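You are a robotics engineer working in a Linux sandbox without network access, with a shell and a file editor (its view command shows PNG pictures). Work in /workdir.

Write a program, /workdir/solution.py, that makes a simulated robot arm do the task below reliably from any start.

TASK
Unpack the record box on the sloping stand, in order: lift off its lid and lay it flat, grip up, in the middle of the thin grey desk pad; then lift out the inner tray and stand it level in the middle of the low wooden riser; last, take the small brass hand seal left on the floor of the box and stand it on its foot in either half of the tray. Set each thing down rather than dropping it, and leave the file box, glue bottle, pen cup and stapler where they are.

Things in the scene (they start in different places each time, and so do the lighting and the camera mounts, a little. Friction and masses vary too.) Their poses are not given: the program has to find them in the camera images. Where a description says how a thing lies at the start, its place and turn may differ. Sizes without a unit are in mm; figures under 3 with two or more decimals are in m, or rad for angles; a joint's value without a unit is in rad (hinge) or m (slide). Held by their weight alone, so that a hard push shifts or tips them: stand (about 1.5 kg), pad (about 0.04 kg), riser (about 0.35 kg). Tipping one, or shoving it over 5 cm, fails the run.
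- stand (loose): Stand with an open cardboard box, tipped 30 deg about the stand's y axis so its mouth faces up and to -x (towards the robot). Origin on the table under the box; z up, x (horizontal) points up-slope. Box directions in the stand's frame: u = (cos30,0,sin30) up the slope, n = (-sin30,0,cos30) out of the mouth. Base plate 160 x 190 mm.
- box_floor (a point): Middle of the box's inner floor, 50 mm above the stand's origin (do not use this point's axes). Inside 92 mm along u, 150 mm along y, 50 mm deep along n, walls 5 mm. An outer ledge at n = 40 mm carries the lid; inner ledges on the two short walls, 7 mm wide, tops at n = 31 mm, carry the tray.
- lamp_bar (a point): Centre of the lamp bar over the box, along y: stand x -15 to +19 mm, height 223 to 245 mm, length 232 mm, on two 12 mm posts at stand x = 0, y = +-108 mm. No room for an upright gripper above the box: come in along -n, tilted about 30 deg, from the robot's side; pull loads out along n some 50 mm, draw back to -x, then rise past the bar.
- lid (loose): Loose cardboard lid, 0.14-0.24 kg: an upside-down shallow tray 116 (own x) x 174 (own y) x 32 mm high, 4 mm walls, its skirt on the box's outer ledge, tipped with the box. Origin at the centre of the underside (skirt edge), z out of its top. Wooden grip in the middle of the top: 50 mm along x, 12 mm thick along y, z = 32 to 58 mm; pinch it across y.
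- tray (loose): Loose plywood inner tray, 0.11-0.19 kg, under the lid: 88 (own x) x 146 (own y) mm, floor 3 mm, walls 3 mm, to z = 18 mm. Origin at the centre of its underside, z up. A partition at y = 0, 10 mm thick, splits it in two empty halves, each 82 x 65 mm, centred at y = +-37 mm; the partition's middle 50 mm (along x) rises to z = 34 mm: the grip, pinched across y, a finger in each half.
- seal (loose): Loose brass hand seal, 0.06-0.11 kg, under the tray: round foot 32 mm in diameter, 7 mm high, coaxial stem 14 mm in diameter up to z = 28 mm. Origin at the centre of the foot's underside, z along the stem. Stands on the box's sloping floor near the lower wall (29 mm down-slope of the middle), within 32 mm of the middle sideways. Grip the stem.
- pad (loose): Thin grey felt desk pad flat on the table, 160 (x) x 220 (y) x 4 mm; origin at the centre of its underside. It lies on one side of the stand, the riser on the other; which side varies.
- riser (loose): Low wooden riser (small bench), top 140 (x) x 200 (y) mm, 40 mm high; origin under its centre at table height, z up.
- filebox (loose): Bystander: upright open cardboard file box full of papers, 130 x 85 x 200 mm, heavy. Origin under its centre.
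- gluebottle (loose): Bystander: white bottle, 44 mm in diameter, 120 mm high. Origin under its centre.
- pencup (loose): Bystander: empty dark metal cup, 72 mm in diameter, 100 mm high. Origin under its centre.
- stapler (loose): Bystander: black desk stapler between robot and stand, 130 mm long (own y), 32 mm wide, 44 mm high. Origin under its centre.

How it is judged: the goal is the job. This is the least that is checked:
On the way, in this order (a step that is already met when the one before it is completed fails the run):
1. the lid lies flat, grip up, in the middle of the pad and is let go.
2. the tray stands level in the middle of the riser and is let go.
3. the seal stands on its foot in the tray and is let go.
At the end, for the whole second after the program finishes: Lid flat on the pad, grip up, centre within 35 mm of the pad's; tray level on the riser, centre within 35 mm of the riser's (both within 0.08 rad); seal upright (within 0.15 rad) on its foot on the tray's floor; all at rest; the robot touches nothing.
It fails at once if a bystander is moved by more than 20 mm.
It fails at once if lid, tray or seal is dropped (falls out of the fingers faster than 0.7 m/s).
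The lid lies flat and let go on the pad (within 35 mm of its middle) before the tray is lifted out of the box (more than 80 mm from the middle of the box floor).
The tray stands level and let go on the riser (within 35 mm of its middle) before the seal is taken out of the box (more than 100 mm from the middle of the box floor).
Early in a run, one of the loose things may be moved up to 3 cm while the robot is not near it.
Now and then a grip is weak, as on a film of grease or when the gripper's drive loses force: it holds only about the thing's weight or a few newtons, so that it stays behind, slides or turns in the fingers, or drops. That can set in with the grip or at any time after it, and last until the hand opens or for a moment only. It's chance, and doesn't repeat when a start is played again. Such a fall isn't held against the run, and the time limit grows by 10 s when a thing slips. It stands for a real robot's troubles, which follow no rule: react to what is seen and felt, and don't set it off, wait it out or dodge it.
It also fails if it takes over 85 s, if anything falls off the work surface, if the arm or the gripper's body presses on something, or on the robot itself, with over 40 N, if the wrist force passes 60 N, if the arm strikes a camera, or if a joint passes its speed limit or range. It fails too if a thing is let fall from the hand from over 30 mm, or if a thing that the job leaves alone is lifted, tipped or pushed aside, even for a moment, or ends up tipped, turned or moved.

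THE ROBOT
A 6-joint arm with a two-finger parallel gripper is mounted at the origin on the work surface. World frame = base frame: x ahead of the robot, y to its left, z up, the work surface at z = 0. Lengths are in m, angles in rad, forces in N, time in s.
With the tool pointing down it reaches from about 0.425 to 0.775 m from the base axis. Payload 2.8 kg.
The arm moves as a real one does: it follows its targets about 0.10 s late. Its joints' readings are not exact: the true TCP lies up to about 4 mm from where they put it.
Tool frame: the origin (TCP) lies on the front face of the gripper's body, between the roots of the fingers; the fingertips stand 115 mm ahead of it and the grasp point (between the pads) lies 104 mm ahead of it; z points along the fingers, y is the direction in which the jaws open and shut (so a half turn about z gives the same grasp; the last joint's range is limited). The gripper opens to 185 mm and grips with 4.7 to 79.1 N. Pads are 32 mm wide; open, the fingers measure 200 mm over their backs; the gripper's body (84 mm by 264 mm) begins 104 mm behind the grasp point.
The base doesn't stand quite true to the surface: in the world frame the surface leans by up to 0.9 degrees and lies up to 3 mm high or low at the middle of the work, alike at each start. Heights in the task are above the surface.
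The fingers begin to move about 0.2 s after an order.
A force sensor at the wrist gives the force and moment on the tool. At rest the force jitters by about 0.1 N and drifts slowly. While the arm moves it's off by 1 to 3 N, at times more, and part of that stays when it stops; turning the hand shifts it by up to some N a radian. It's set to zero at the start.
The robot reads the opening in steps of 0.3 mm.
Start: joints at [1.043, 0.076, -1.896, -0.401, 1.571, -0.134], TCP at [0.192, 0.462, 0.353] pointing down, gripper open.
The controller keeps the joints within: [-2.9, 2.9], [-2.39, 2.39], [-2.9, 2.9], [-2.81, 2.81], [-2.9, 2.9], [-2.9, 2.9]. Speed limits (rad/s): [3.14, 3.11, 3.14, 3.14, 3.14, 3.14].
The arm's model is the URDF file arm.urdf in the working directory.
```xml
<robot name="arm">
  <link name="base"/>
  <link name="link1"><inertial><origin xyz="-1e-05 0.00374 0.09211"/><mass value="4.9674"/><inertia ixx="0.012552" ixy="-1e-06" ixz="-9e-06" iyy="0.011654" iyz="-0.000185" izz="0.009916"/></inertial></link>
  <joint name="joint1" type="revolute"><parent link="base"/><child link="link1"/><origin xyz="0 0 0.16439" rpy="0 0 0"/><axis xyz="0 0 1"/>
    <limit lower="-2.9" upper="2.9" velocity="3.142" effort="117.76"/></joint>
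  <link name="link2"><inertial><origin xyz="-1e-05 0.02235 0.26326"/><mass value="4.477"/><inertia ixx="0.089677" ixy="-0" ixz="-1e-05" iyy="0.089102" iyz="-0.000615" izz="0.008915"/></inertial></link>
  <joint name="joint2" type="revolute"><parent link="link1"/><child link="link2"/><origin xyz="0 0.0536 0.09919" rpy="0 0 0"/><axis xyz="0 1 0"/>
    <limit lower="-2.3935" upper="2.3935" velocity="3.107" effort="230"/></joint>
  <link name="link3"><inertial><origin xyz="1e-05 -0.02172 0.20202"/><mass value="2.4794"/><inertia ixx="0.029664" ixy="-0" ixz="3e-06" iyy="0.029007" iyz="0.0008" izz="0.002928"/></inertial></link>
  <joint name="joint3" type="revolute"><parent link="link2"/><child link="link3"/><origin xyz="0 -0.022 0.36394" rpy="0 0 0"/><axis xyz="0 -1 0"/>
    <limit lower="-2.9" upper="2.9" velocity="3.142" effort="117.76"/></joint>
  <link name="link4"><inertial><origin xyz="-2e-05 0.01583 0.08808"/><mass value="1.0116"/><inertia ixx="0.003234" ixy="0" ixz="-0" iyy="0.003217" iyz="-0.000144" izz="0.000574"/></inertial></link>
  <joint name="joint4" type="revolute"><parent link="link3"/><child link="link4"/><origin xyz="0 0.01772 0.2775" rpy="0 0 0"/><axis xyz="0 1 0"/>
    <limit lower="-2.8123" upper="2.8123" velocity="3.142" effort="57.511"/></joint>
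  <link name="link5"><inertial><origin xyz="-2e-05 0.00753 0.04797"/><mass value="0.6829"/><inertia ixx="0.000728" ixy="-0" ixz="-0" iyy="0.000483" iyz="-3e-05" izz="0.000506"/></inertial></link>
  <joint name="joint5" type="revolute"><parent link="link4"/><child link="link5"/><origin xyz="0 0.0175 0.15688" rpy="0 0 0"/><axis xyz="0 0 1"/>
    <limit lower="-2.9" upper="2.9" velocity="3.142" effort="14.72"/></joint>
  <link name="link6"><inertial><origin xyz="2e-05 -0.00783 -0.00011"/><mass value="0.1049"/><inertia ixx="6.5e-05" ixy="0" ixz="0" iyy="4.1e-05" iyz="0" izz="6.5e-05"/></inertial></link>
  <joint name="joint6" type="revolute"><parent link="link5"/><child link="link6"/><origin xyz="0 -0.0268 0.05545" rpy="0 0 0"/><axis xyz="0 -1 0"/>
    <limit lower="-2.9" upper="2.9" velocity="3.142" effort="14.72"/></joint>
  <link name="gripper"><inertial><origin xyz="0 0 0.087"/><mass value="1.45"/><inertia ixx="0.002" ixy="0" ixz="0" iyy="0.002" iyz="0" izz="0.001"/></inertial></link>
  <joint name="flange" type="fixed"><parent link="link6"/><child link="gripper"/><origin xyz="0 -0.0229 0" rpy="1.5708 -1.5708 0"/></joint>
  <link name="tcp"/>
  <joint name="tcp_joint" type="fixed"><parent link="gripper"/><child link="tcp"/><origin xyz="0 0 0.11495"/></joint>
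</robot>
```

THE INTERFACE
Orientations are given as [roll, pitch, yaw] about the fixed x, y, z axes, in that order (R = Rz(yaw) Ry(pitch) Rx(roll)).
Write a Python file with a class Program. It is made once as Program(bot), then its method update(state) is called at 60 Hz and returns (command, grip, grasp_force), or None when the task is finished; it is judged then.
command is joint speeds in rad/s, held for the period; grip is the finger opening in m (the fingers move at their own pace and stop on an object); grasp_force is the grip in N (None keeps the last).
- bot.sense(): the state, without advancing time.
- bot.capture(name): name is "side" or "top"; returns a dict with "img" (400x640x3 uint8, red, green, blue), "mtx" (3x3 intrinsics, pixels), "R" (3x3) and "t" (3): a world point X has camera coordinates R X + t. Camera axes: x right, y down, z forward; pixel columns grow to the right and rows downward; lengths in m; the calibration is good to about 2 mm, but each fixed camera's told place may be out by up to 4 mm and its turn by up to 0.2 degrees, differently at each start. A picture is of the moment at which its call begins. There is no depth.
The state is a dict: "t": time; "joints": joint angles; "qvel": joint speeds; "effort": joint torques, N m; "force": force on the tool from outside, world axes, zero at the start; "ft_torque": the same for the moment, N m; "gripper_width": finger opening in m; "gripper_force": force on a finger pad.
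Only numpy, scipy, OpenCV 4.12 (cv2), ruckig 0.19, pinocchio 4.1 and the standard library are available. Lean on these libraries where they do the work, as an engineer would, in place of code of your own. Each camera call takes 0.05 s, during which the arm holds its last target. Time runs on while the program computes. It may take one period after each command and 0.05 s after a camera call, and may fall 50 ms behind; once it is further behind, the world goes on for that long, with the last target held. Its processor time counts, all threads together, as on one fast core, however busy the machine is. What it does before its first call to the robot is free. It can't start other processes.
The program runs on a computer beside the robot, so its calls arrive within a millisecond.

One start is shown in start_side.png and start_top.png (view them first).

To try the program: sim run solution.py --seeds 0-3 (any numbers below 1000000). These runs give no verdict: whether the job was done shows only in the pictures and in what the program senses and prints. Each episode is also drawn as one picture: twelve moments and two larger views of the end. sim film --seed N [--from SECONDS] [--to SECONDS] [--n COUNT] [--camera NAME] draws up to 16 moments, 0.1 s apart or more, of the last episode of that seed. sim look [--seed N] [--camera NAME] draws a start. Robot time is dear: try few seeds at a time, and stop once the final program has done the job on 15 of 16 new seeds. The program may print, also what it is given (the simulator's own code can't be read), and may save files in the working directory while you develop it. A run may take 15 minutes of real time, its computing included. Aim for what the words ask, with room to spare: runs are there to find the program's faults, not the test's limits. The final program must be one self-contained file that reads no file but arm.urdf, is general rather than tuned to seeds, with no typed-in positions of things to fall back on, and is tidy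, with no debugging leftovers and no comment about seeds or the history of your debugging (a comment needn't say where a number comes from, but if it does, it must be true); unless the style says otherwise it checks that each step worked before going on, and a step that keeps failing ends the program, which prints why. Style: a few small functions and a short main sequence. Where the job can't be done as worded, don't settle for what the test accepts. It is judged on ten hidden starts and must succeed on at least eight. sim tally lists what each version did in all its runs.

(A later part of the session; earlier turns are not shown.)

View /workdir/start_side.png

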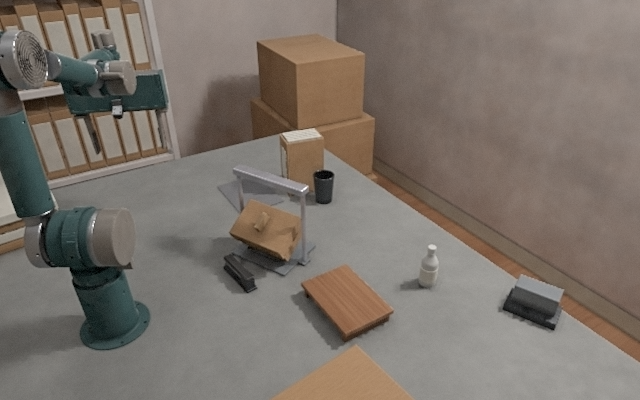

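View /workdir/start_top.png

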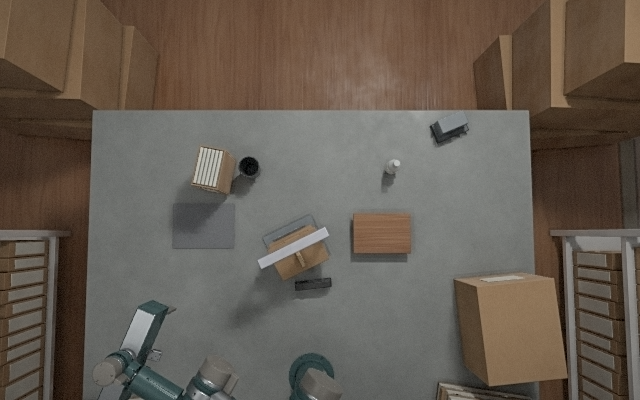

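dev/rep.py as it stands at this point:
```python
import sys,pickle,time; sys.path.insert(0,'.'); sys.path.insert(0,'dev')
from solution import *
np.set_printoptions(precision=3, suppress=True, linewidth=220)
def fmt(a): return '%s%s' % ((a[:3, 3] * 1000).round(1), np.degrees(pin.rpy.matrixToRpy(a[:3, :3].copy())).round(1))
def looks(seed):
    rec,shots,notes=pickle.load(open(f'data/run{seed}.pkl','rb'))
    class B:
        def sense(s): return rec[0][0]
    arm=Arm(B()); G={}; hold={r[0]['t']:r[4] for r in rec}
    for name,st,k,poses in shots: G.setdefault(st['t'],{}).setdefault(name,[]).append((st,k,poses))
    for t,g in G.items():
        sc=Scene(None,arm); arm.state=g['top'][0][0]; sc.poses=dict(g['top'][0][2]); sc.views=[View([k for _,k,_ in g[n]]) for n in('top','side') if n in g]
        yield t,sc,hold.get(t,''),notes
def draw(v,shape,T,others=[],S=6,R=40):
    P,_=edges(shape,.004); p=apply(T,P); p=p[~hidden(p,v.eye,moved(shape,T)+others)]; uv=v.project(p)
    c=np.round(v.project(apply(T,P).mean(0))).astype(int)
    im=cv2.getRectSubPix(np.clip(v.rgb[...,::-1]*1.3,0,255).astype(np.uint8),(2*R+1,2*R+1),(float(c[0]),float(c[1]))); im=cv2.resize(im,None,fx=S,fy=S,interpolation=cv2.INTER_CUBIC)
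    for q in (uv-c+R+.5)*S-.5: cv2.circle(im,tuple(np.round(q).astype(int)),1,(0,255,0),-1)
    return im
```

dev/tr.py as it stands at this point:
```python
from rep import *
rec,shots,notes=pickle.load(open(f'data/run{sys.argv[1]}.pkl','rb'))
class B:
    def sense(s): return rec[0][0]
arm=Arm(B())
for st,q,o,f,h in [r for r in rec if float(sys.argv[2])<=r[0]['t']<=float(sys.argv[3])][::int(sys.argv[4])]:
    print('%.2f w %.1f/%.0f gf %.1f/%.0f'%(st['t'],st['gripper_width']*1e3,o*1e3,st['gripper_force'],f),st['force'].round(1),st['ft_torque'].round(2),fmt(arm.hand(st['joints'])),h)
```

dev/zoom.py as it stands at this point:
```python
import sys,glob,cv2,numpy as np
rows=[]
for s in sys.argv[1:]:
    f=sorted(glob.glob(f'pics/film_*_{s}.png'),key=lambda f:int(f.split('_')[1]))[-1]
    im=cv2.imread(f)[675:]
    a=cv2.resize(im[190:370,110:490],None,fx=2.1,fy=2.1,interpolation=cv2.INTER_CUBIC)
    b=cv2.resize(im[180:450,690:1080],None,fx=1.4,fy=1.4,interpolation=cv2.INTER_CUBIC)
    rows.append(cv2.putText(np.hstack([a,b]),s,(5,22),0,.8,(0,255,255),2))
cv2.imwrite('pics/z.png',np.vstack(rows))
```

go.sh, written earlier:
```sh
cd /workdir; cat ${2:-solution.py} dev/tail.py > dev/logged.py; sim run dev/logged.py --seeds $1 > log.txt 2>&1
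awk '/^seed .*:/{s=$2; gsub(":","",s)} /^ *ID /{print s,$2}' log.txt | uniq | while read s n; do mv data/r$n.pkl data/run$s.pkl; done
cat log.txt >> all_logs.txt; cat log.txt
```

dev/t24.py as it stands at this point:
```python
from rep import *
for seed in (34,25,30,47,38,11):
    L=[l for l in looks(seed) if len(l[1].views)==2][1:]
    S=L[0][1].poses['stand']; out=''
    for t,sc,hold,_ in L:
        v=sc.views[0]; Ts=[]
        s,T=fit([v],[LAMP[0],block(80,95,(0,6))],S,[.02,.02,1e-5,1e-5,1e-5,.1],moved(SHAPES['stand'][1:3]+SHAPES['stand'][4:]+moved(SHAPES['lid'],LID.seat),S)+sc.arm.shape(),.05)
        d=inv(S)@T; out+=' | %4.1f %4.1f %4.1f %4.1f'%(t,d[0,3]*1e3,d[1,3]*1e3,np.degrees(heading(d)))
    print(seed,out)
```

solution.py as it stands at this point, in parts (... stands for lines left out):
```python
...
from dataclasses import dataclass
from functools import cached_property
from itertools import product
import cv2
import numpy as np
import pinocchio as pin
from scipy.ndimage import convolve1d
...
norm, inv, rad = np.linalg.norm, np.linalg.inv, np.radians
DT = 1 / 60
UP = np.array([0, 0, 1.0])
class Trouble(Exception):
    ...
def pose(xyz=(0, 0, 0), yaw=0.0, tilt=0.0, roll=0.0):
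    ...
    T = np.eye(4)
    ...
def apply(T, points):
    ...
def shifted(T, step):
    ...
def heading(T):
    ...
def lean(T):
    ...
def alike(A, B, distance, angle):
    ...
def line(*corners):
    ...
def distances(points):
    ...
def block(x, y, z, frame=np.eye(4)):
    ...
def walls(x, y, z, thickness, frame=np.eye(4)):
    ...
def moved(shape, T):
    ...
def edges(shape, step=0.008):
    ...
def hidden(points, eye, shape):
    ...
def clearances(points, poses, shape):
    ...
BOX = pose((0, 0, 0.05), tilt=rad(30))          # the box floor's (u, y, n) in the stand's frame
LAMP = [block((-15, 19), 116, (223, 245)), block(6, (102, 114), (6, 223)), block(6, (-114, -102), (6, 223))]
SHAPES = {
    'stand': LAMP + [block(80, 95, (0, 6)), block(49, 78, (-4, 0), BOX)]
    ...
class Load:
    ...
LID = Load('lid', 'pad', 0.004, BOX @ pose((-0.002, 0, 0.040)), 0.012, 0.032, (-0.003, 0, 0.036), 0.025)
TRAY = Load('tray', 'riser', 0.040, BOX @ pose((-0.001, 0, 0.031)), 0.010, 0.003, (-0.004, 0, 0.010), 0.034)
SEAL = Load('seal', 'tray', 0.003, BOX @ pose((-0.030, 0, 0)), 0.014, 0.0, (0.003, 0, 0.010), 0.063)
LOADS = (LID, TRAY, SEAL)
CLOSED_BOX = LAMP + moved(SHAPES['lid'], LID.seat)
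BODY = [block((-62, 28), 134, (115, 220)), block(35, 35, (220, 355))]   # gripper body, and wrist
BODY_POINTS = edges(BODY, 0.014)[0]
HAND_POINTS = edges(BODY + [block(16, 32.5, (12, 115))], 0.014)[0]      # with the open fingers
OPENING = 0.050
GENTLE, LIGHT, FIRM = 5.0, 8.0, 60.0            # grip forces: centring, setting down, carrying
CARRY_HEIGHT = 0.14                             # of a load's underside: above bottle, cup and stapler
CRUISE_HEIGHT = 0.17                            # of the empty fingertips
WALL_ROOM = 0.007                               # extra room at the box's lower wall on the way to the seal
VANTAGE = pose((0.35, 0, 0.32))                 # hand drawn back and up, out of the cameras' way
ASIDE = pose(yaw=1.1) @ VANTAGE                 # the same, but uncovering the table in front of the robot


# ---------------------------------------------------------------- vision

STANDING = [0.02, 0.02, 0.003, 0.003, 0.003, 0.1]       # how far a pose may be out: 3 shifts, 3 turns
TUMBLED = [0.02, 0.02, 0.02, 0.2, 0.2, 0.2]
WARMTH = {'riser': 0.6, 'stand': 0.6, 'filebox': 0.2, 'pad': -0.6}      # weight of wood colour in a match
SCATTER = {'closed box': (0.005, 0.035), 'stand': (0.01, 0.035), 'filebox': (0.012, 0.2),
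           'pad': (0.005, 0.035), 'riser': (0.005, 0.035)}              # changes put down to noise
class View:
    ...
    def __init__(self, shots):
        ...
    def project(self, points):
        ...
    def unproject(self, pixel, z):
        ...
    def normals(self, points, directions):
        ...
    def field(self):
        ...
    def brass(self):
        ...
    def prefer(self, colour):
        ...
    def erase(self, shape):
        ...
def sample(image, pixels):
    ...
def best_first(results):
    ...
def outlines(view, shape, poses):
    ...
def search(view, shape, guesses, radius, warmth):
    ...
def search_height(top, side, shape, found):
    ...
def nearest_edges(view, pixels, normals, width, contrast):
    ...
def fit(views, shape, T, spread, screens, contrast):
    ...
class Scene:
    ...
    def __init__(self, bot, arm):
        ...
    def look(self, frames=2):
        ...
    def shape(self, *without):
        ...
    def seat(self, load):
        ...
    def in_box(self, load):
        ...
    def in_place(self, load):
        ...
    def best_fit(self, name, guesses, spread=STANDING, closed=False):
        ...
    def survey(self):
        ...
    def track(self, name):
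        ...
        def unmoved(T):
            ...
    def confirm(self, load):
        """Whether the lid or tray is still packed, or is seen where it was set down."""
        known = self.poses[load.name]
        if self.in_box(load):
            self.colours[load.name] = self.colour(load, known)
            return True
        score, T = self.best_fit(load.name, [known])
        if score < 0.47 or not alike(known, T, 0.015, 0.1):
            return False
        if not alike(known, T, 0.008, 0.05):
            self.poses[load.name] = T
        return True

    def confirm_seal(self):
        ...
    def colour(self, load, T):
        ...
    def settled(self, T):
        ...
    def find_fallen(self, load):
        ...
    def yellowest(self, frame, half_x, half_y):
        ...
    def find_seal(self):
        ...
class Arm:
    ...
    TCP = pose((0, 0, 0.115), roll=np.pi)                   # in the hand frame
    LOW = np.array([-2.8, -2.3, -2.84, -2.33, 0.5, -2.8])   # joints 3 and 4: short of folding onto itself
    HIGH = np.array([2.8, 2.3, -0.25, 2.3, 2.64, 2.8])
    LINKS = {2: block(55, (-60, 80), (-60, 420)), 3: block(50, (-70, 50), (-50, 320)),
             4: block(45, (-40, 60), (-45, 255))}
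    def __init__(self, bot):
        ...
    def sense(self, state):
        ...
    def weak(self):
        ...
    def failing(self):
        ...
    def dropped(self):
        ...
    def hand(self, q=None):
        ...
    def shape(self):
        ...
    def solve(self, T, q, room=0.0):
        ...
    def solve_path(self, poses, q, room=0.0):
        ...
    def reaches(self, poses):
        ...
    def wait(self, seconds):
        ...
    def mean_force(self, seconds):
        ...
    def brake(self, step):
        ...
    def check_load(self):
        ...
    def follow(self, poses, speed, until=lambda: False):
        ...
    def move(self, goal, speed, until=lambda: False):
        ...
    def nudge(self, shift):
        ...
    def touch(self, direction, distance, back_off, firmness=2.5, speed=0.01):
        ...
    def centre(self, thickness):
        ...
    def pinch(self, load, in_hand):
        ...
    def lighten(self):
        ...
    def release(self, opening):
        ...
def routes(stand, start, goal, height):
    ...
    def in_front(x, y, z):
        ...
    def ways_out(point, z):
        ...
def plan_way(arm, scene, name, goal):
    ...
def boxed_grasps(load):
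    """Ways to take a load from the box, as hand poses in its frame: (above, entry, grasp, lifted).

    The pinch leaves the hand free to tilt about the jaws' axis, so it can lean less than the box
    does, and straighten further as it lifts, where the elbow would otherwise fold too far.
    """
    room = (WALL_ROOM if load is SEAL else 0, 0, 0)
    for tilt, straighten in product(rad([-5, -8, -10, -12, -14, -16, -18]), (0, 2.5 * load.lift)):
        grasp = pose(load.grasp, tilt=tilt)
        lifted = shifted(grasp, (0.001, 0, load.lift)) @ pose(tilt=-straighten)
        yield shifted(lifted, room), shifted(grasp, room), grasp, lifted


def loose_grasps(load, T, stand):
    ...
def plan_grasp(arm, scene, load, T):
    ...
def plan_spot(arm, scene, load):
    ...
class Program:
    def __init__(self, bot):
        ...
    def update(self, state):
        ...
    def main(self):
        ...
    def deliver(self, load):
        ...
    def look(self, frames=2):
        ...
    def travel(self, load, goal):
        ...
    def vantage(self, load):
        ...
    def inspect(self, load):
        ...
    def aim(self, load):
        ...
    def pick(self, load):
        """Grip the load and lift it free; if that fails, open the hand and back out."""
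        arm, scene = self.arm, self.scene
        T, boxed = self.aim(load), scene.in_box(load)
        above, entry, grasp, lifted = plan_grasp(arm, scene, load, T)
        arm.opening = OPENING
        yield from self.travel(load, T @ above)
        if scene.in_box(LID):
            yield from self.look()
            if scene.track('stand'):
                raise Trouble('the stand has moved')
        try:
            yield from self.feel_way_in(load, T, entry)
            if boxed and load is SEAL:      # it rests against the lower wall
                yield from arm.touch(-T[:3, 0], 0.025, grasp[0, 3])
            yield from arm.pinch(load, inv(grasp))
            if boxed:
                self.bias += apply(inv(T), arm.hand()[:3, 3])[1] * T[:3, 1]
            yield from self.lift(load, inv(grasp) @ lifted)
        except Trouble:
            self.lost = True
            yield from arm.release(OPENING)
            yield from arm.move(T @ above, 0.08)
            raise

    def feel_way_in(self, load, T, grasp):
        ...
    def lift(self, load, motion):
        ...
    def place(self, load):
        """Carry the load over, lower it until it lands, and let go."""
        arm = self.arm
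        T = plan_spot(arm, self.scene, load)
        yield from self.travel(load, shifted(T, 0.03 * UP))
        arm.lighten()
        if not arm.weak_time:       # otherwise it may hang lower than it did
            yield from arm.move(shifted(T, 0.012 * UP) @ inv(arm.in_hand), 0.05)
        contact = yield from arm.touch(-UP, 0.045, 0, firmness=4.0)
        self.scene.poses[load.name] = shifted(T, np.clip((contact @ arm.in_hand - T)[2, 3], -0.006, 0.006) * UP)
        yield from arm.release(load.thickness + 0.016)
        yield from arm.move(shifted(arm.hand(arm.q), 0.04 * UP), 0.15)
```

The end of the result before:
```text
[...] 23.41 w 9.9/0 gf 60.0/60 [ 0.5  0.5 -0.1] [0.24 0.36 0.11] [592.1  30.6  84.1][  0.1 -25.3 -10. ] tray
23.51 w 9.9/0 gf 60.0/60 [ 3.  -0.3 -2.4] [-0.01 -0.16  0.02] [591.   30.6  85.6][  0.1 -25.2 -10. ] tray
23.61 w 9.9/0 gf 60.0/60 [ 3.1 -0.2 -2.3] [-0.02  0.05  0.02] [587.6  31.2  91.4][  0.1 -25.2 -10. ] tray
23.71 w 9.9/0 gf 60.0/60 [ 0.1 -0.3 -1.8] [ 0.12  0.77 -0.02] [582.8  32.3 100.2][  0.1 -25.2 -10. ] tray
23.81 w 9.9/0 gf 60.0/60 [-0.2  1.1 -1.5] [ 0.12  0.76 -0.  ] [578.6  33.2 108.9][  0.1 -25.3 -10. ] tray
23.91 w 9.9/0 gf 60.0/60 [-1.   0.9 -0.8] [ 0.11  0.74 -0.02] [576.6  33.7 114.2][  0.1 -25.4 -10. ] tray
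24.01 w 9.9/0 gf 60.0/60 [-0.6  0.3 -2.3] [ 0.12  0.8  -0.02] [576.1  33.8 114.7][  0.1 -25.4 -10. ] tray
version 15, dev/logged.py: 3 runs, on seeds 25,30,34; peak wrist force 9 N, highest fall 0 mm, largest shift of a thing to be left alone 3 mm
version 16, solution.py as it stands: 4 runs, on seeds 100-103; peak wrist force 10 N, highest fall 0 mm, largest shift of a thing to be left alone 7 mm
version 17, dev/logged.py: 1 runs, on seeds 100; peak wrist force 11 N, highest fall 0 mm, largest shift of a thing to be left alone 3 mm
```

```bash
cd /workdir && for s in 101 102 103; do sim film --seed $s --from 4 --to 49 --n 10 --camera top; done; python3 - <<'E'
import cv2,glob,numpy as np
rows=[]
for s in (101,102,103):
    f=sorted(glob.glob(f'pics/part_*_{s}.png'))[-1]; im=cv2.imread(f); print(im.shape)
    w=im.shape[1]//4; h=im.shape[0]//3
    T=[im[r*h:(r+1)*h,c*w:(c+1)*w].astype(float) for r in range(3) for c in range(4)][:10]
    rows.append(np.hstack([cv2.resize(np.clip(128+3*(T[b]-T[a]),0,255).astype(np.uint8)[int(h*.33):int(h*.8),int(w*.2):int(w*.8)],(450,265),interpolation=cv2.INTER_CUBIC) for a,b in((0,3),(3,6),(6,9))]))
cv2.imwrite('pics/z.png',np.vstack(rows))
E
```

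View /workdir/pics/z.png

```text
picture: /workdir/pics/part_3_101.png
picture: /workdir/pics/part_4_102.png
picture: /workdir/pics/part_5_103.png
(675, 1200, 3)
(675, 1200, 3)
(675, 1200, 3)
```

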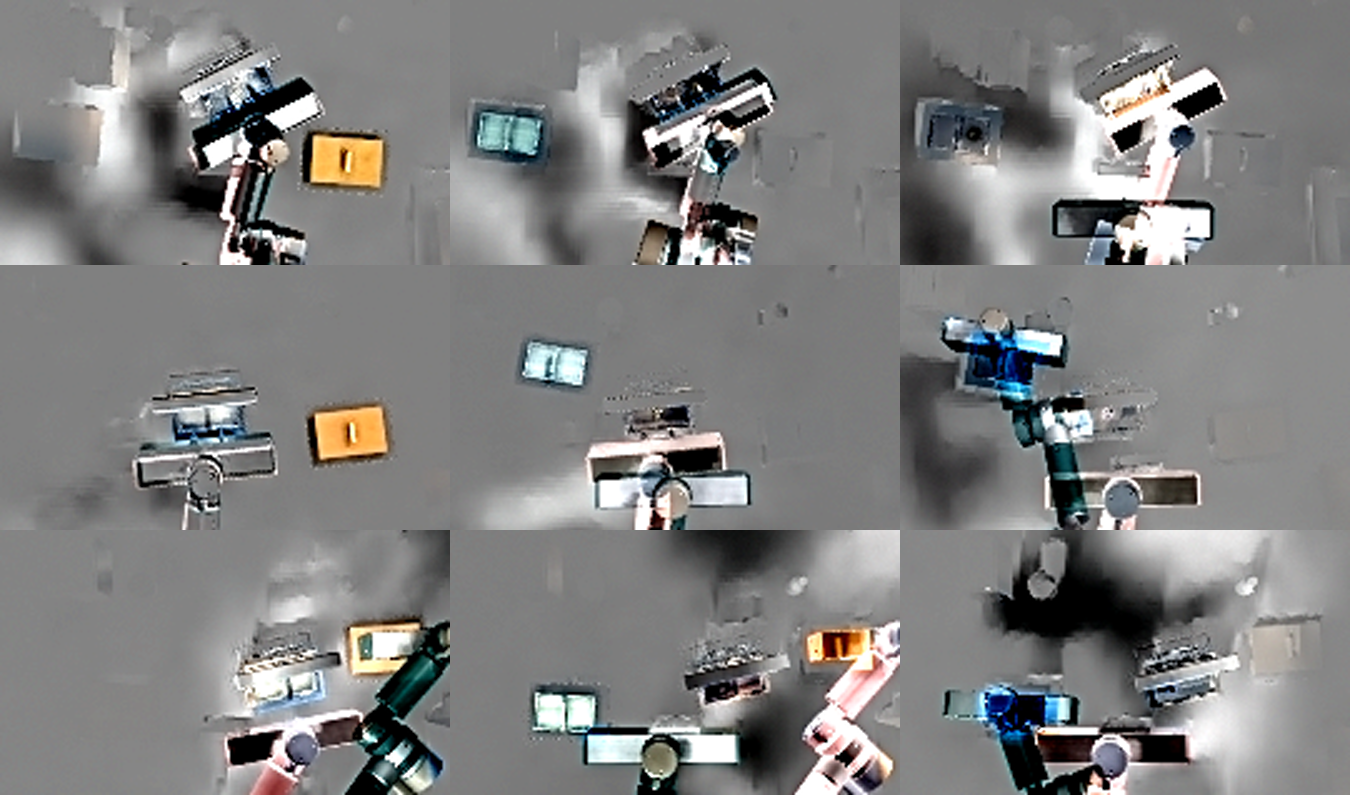

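```bash
cd /workdir && python3 - <<'E'
s=open('solution.py').read()
def rep(a,b):
    global s
    assert s.count(a)==1,(a,s.count(a)); s=s.replace(a,b)
rep('''        if score < 0.47 or not alike(known, T, 0.015, 0.1):
            return False
        if not alike(known, T, 0.008, 0.05):
            self.poses[load.name] = T
        return True
''','''        if score < 0.47 or not alike(known, T, 0.02, 0.1):
            return False
        # It may have slid along the pads, but across them the arm knows its place better than the cameras.
        self.poses[load.name] = known @ pose(((inv(known) @ T)[0, 3], 0, 0))
        return True
''')
rep("lifted = shifted(grasp, (0.001, 0, load.lift))","lifted = shifted(grasp, load.lift * UP)")
rep('''                self.bias += apply(inv(T), arm.hand()[:3, 3])[1] * T[:3, 1]
''','''                self.bias += apply(inv(T), arm.hand()[:3, 3])[1] * T[:3, 1]
                yield from arm.move(shifted(arm.hand(arm.q), T[:3, :3] @ EASE), 0.05)
''')
rep('''VANTAGE = pose(''','''EASE = (0.002, 0, 0.001)                        # takes a load off the wall of the box that it leans on
VANTAGE = pose(''')
rep("shifted(T, 0.012 * UP) @ inv(arm.in_hand), 0.05)","shifted(T, 0.016 * UP) @ inv(arm.in_hand), 0.05)")
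open('solution.py','w').write(s)
E
sh dev/go.sh 100,102,103 | grep -v -E " fit |drawn|colour|grasp "; sim tally | tail -2
```

```text
seed 100: ran (51.23 s, 2.03 s of it while the program computed)
  peaks (forces smoothed over 0.04 s; joint_speed as a share of its limit): {'wrist_N': 8.95, 'joint_speed': 0.48}
  printed:
      7.5 touch [ 0.5 -0.1 -0.9] 10.239 [0. 0. 0.]
      9.6 spot [ 515.5 -389.5    7. ][ 0. -0.  0.]
     16.0 touch [-0. -0. -1.] 18.613 [-1.514  0.732  2.779]
     18.6 inplace lid [1.1 0.  2. ][0. 0. 0.]
     19.1 NUDGED riser [395.2 344.5   0.2][-0.   0.  -4.3]
     23.3 touch [ 0.5 -0.1 -0.9] 8.207 [-1.514  0.732  2.779]
     25.4 spot [395.2 344.5  40.2][ 0.   0.  -4.3]
     30.5 touch [-0. -0. -1.] 10.720 [-1.566  0.607  2.83 ]
     32.9 inplace tray [ 1.1 -0.  45.7][ 0. -0.  0.]
     33.4 yellow 0.874 [591.7  32.5  31.7][  0.1 -30.2 -10. ]
     38.0 touch [ 0.5 -0.1 -0.9] 8.401 [-1.566  0.607  2.83 ]
     39.4 touch [-0.9  0.1 -0.5] 7.560 [-1.486  0.593  2.691]
     41.7 spot [393.5 307.1  48.9][ 0.   0.  -4.3]
     47.1 touch [-0. -0. -1.] 16.715 [-1.414  1.006  2.692]
     49.5 yellow 0.786 [390.8 297.2  48.2][ 0.   0.  -4.3]
     49.5 inplace seal [ -2.  -47.5   2.3][0. 0. 0.]
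    Done: the lid is on the pad, the tray on the riser and the seal in the tray.
    ID 827555
seed 102: ran (57.05 s, 2.38 s of it while the program computed)
  peaks (forces smoothed over 0.04 s; joint_speed as a share of its limit): {'wrist_N': 7.92, 'joint_speed': 0.49}
  printed:
      7.4 touch [ 0.5  0.  -0.9] 8.331 [0. 0. 0.]
      9.4 NUDGED pad [ 424.  -321.8    3.1][-0.   0.   5.3]
      9.4 spot [ 424.  -321.8    7.1][ 0.  -0.   5.3]
     15.5 touch [-0. -0. -1.] 17.552 [-2.529 -0.038  4.408]
     17.9 inplace lid [-1.7  0.   2.9][ 0. -0.  0.]
     22.6 touch [ 0.5  0.  -0.9] 7.823 [-2.529 -0.038  4.408]
    The grip on the tray is weak: gripping again.
     26.1 spot [615.3 299.   39.3][  0.    0.  -10.1]
     33.0 touch [-0. -0. -1.] 11.766 [-2.859 -0.376  5.025]
     35.9 inplace tray [-0.5  0.  44.6][-0. -0.  0.]
     36.4 yellow 0.566 [485.9  39.1  33.9][  0.1 -29.8   4.1]
     41.1 touch [ 0.5  0.  -0.9] 8.724 [-2.859 -0.376  5.025]
     43.0 touch [-0.9 -0.1 -0.5] 12.889 [-2.777 -0.37   4.881]
     45.2 spot [608.3 262.2  46.9][  0.    0.  -10.1]
     52.3 touch [-0. -0. -1.] 16.604 [-2.758 -0.631  4.88 ]
     55.4 yellow 0.634 [609.9 259.9  46.4][  0.    0.  -10.1]
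     55.4 inplace seal [  2.  -39.5   2.6][0. 0. 0.]
    Done: the lid is on the pad, the tray on the riser and the seal in the tray.
    ID 819604
seed 103: ran (52.37 s, 2.67 s of it while the program computed)
  peaks (forces smoothed over 0.04 s; joint_speed as a share of its limit): {'wrist_N': 10.81, 'joint_speed': 0.48}
  printed:
      7.9 touch [ 0.5  0.1 -0.9] 14.682 [0. 0. 0.]
     10.0 spot [ 521.1 -408.1    6.2][ 0. -0.  3.]
     16.5 touch [-0. -0. -1.] 17.506 [ 0.256 -1.011 -0.073]
     19.8 inplace lid [-1.   0.   2.8][ 0. -0.  0.]
     20.3 NUDGED riser [370.7 276.7   0.5][ 0.  -0.  -3.1]
     24.6 touch [ 0.5  0.1 -0.9] 8.763 [ 0.256 -1.011 -0.073]
     26.7 spot [370.7 276.7  40.5][ 0.   0.  -3.1]
     32.2 touch [-0. -0. -1.] 10.870 [ 0.421 -1.568 -0.154]
     34.5 inplace tray [ 1.3  0.  45.5][-0.  0.  0.]
     35.0 yellow 0.943 [ 437.1 -106.1   36.3][  0.1 -29.9  11.9]
     39.2 touch [ 0.5  0.1 -0.9] 7.410 [ 0.421 -1.568 -0.154]
     40.6 touch [-0.8 -0.2 -0.5] 8.067 [ 0.553 -1.54  -0.388]
     42.9 spot [369.9 239.2  49. ][ 0.   0.  -3.1]
     48.4 touch [-0. -0. -1.] 16.791 [ 0.633 -1.921 -0.388]
     50.7 yellow 0.665 [366.  241.4  48.3][ 0.   0.  -3.1]
     50.7 inplace seal [ -4.  -35.5   2.3][0. 0. 0.]
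    Done: the lid is on the pad, the tray on the riser and the seal in the tray.
    ID 371323
3 run
version 18, dev/logged.py: 3 runs, on seeds 100,102-103; peak wrist force 11 N, highest fall 0 mm, largest shift of a thing to be left alone 5 mm
The program as it stands hasn't run.
```

```bash
cd /workdir && cat > dev/t27.py <<'E'
from rep import *
for seed in sys.argv[1:]:
    L=[l for l in looks(seed) if len(l[1].views)==2][1:]
    S=L[0][1].poses['stand']; v=L[0][1].views[0]; out=''
    m=np.zeros((400,640),np.uint8); cv2.fillConvexPoly(m,cv2.convexHull(np.rint(v.project(apply(S,edges([block((-5,32),125,245)],.004)[0] if 0 else np.array([[x,y,.245] for x in(0,.035) for y in(-.128,.128)])))).astype(np.int32)),1)
    a=v.img[...,0].copy(); gx,gy=(cv2.Sobel(cv2.GaussianBlur(a,(0,0),1),-1,*d,ksize=1)/2 for d in((1,0),(0,1)))
    for t,sc,hold,_ in L[1:]:
        W=np.eye(2,3,dtype=np.float32)
        try: _,W=cv2.findTransformECC(sc.views[0].img[...,0].copy(),a,W,cv2.MOTION_TRANSLATION,(3,50,1e-5),m,3)
        except Exception as e: pass
        p=v.project(apply(S,(0,0,.245))); d=S[:3,:3].T@(v.unproject(p-W[:,2],.245)-v.unproject(p,.245))*1000
        out+=' | %4.1f %4.1f %4.1f'%(t,d[0],d[1])
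    print(seed,out)
E
python3 dev/t27.py 34 25 30 100 102 103; python3 dev/tr.py 103 7.2 10 4
```

```text
34  |  5.1  0.1 -0.1 |  9.2 -0.9 -3.2 | 17.0 -1.0 -3.0 | 17.5 -1.0 -3.0 | 23.5 -0.9 -2.9 | 31.9 -0.9 -3.0 | 32.4 -0.9 -3.2 | 49.0 -1.1 -3.0
25  |  4.9 -0.0  0.1 |  9.3 -0.5  4.3 | 19.2 -81.9 -67.0 | 19.7 -0.4  4.2 | 25.6 -1.1  1.1 | 33.6 -1.7  1.1 | 34.1  1.8  2.0 | 50.5 -1.2  2.2
30  |  4.9 -0.2 -1.9 |  9.2 -2.1 -1.9 | 17.1 -2.3 -1.8 | 17.5 -2.2 -1.7 | 24.6 -1.6 -2.1 | 31.9 -2.0 -1.2 | 32.4 -1.7 -1.9 | 47.8 -1.8 -0.9
100  |  5.1 -0.1  0.0 |  9.6 -0.0 -2.0 | 18.6 -0.2 -2.2 | 19.1 -0.1 -2.6 | 25.4  0.0 -2.6 | 32.9 -0.1 -3.5 | 33.4 -0.3 -2.0 | 49.5 -0.3 -2.0
102  |  5.2  0.0  0.1 |  9.4 -1.3  1.2 | 17.9 -1.2 -0.7 | 18.4 -1.0 -2.0 | 26.1 -1.3  0.5 | 35.9 -0.7 -3.5 | 36.4 -1.5  0.0 | 55.4 -1.7 -1.6
103  |  5.2  0.2 57.0 | 10.0  0.7 27.6 | 19.8 -0.5  9.7 | 20.3 -0.6 11.6 | 26.7 -1.1 48.5 | 34.5 -1.9 22.3 | 35.0 -2.1 31.2 | 50.7 -1.3 19.8
7.20 w 50.0/50 gf 0.0/5 [-0.4 -0.4 -0.1] [-0.16  0.57 -0.02] [ 426.9 -142.6  113.9][  0.1 -24.9  11.9] 
7.27 w 50.0/50 gf 0.0/5 [-0.2 -0.3 -0. ] [-0.15  0.57 -0.01] [ 427.3 -142.6  113.4][  0.1 -24.9  11.9] 
7.33 w 50.0/50 gf 0.0/5 [ 0.2 -0.6  0.2] [-0.17  0.57 -0.  ] [ 427.9 -142.7  113. ][  0.1 -24.9  11.9] 
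7.40 w 50.0/50 gf 0.0/5 [ 0.2 -0.2 -0.2] [-0.17  0.57 -0.01] [ 428.5 -142.9  112.6][  0.  -25.   11.9] 
7.47 w 50.0/50 gf 0.9/5 [-1.6  0.1  1.1] [-0.07  0.73  0.07] [ 428.9 -142.9  112.1][  0.  -25.   11.9] 
7.53 w 50.0/50 gf 3.9/5 [-4.8  0.4  7.1] [0.34 0.85 0.28] [ 429.4 -142.9  111.8][ -0. -25.  12.] 
7.60 w 50.0/50 gf 4.4/5 [-5.   1.   7.8] [0.53 0.77 0.36] [ 429.5 -143.   111.8][ -0. -25.  12.] 
7.67 w 50.0/50 gf 3.2/5 [-4.4  1.2  5.3] [0.49 0.97 0.38] [ 429.5 -143.   111.8][ -0. -25.  12.] 
7.73 w 50.0/50 gf 1.1/5 [-1.3 -0.6  1.9] [-0.12  0.59  0.02] [ 429.4 -142.9  112. ][ -0. -25.  12.] 
7.80 w 50.0/50 gf 0.0/5 [ 0.  -0.4  0.3] [-0.18  0.6  -0.02] [ 429.  -142.6  112.4][  0.1 -25.   11.9] 
7.87 w 50.0/50 gf 0.0/5 [-0.1 -0.4  0.8] [-0.16  0.58  0.01] [ 428.9 -142.5  113.5][  0. -25.  12.] 
7.93 w 50.0/0 gf 0.0/5 [-0.3 -0.5  0.5] [-0.16  0.57 -0.  ] [ 428.9 -142.5  114.5][ -0.1 -25.   12.1] 
8.00 w 50.0/0 gf 0.0/5 [-0.1 -0.3  0.2] [-0.16  0.58  0.  ] [ 428.9 -142.6  114.9][ -0.1 -25.   12.1] 
8.07 w 50.0/0 gf 0.0/5 [-0.5 -0.5 -0.2] [-0.17  0.58 -0.  ] [ 428.7 -142.8  114.8][ -0.1 -25.   12.1] 
8.13 w 47.9/0 gf 0.0/5 [-0.4 -0.5 -0.2] [-0.15  0.59 -0.01] [ 428.5 -143.1  114.6][ -0.1 -25.   12. ] 
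8.20 w 38.4/0 gf 0.0/5 [-0.4 -0.7  0.1] [-0.16  0.58 -0.02] [ 428.4 -143.3  114.6][ -0.1 -25.   12. ] 
8.27 w 26.5/0 gf 3.1/5 [ 1.6 -4.3 -1.2] [-1.25  0.07 -0.46] [ 428.3 -143.6  114.5][ -0.1 -25.   12. ] 
8.33 w 14.6/0 gf 0.7/5 [-1.4 -2.1  0.2] [-0.5   0.73 -0.18] [ 428.1 -144.   114.6][ -0.1 -25.   12. ] 
8.40 w 12.6/0 gf 5.0/5 [2.6 0.1 0.4] [ 0.05 -0.12 -0.14] [ 428.1 -143.9  114.6][ -0.  -25.   11.9] 
8.47 w 12.6/0 gf 5.0/60 [ 2.5 -0.2 -0. ] [-0.09 -0.05 -0.2 ] [ 428.  -143.9  114.6][ -0.  -25.   11.9] 
8.53 w 11.9/0 gf 59.8/60 [-0.2  0.4  2.8] [0.16 0.48 0.15] [ 428.  -144.   114.7][ -0.1 -25.   12. ] 
8.60 w 11.9/0 gf 59.8/60 [-0.3  0.3  2.6] [0.2  0.48 0.15] [ 428.  -144.   114.7][ -0.1 -25.   12. ] 
8.67 w 11.9/0 gf 59.8/60 [-0.5  0.2  2.6] [0.21 0.47 0.16] [ 428.  -144.   114.7][ -0.1 -25.   12. ] 
8.73 w 11.9/0 gf 59.8/60 [-0.4  0.3  2.5] [0.21 0.48 0.17] [ 428.  -144.   114.7][ -0.1 -25.   12. ] 
8.80 w 11.9/0 gf 59.8/60 [-0.6 -0.1  4.4] [0.16 0.32 0.14] [ 428.  -144.   114.7][ -0.1 -25.   12. ] 
8.87 w 11.9/0 gf 59.8/60 [-0.6 -0.1  4.4] [0.14 0.32 0.13] [ 428.  -144.   114.7][ -0.1 -25.   12. ] lid
8.93 w 11.9/0 gf 59.8/60 [-0.7 -0.2  4.4] [0.17 0.31 0.13] [ 428.  -144.   114.7][ -0.1 -25.   12. ] lid
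9.00 w 11.9/0 gf 59.8/60 [ 0.2 -1.2  6.4] [-0.08 -0.1  -0.03] [ 428.  -144.   114.7][ -0. -25.  12.] lid
9.07 w 11.9/0 gf 59.8/60 [ 0.4 -0.4  3.9] [0.   0.1  0.05] [ 428.  -144.   114.7][  0. -25.  12.] lid
9.13 w 11.9/0 gf 59.8/60 [ 1.   0.5 -0.8] [ 0.05  0.22 -0.03] [ 427.9 -143.9  114.7][  0.1 -24.9  11.9] lid
9.20 w 11.9/0 gf 59.8/60 [-0.6 -0.4 -2.8] [-0.22  0.87 -0.  ] [ 428. -144.  115.][  0.1 -24.9  11.9] lid
9.27 w 11.9/0 gf 59.8/60 [-0.1 -0.3 -2.2] [-0.2   0.83 -0.01] [ 428.2 -144.2  115.6][  0.1 -24.9  11.9] lid
9.33 w 11.9/0 gf 59.8/60 [-0.2 -0.3 -2.2] [-0.21  0.85 -0.  ] [ 428.4 -144.4  115.8][  0.1 -24.9  11.8] lid
9.40 w 11.9/0 gf 59.8/60 [-0.3 -0.5 -2.9] [-0.23  0.83 -0.02] [ 428.3 -144.2  115.8][  0.1 -24.9  11.8] lid
9.47 w 11.9/0 gf 59.8/60 [ 2.3 -4.7 -4.9] [-1.09  0.59 -0.54] [ 427.5 -143.8  116.4][  0.2 -24.8  11.8] lid
9.53 w 11.9/0 gf 59.8/60 [ 1.3 -4.7 -5.6] [-0.84  0.75 -0.45] [ 426.  -143.6  119. ][  0.3 -24.7  11.7] lid
9.60 w 11.9/0 gf 59.8/60 [-2.  -1.8 -2.6] [-0.25  0.87 -0.02] [ 423.6 -144.3  123.8][  0.2 -24.7  11.8] lid
9.67 w 11.9/0 gf 59.8/60 [-0.3 -0.8 -2.7] [-0.2   0.84 -0.01] [ 421.3 -145.   130.1][  0.  -24.8  11.9] lid
9.73 w 11.9/0 gf 59.8/60 [-0.8  0.  -1.9] [-0.21  0.83  0.  ] [ 419.5 -145.7  135.8][ -0.2 -25.   12. ] lid
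9.80 w 11.9/0 gf 59.8/60 [-1.1 -0.4 -0.9] [-0.19  0.82 -0.01] [ 418.5 -146.1  139.1][ -0.3 -25.1  12.1] lid
9.87 w 11.9/0 gf 59.8/60 [-0.4  0.1 -1.7] [-0.21  0.84 -0.01] [ 417.9 -146.1  139.7][ -0.3 -25.1  12.1] lid
9.93 w 11.9/0 gf 59.8/60 [-0.4 -0.2 -2.6] [-0.21  0.9  -0.01] [ 417.6 -146.1  139.1][ -0.2 -25.   12.1] lid
```

```bash
cd /workdir && awk 'length>120' solution.py; md5sum solution.py; sim run solution.py --seeds 200-207 | tee final1.txt | grep -v drawn; sim tally | tail -1; python3 dev/zoom.py 200 201 202 203; cp pics/z.png pics/za.png; python3 dev/zoom.py 204 205 206 207
```

View /workdir/pics/za.png

View /workdir/pics/z.png

```text
d6f26ec564ce7c845f34dec163b1981e  solution.py
seed 200: ran (60.68 s, 3.14 s of it while the program computed)
  peaks (forces smoothed over 0.04 s; joint_speed as a share of its limit): {'wrist_N': 9.66, 'joint_speed': 0.48}
  printed:
    At 10.8 s: the grip on the lid was failing, so it was put back.
    Done: the lid is on the pad, the tray on the riser and the seal in the tray.
seed 201: ran (66.48 s, 2.57 s of it while the program computed)
  peaks (forces smoothed over 0.04 s; joint_speed as a share of its limit): {'wrist_N': 8.51, 'joint_speed': 0.48}
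  printed:
    At 45.5 s: the seal slipped out of the fingers.
    Done: the lid is on the pad, the tray on the riser and the seal in the tray.
seed 202: ran (51.07 s, 1.72 s of it while the program computed)
  peaks (forces smoothed over 0.04 s; joint_speed as a share of its limit): {'wrist_N': 11.07, 'joint_speed': 0.48}
  printed:
    Done: the lid is on the pad, the tray on the riser and the seal in the tray.
seed 203: ran (50.63 s, 1.92 s of it while the program computed)
  peaks (forces smoothed over 0.04 s; joint_speed as a share of its limit): {'wrist_N': 10.57, 'joint_speed': 0.48}
  printed:
    Done: the lid is on the pad, the tray on the riser and the seal in the tray.
seed 204: ran (52.59 s, 2.48 s of it while the program computed)
  peaks (forces smoothed over 0.04 s; joint_speed as a share of its limit): {'wrist_N': 11.56, 'joint_speed': 0.48}
  printed:
    The grip on the seal is weak: gripping again.
    Done: the lid is on the pad, the tray on the riser and the seal in the tray.
seed 205: ran (51.06 s, 2.04 s of it while the program computed)
  peaks (forces smoothed over 0.04 s; joint_speed as a share of its limit): {'wrist_N': 9.92, 'joint_speed': 0.48}
  printed:
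    Done: the lid is on the pad, the tray on the riser and the seal in the tray.
seed 206: ran (50.94 s, 1.59 s of it while the program computed)
  peaks (forces smoothed over 0.04 s; joint_speed as a share of its limit): {'wrist_N': 7.97, 'joint_speed': 0.49}
  printed:
    Done: the lid is on the pad, the tray on the riser and the seal in the tray.
seed 207: ran (54.83 s, 1.88 s of it while the program computed)
  peaks (forces smoothed over 0.04 s; joint_speed as a share of its limit): {'wrist_N': 8.51, 'joint_speed': 0.48}
  printed:
    Done: the lid is on the pad, the tray on the riser and the seal in the tray.
8 run
version 19, solution.py as it stands: 8 runs, on seeds 200-207; peak wrist force 12 N, highest fall 0 mm, largest shift of a thing to be left alone 5 mm
```

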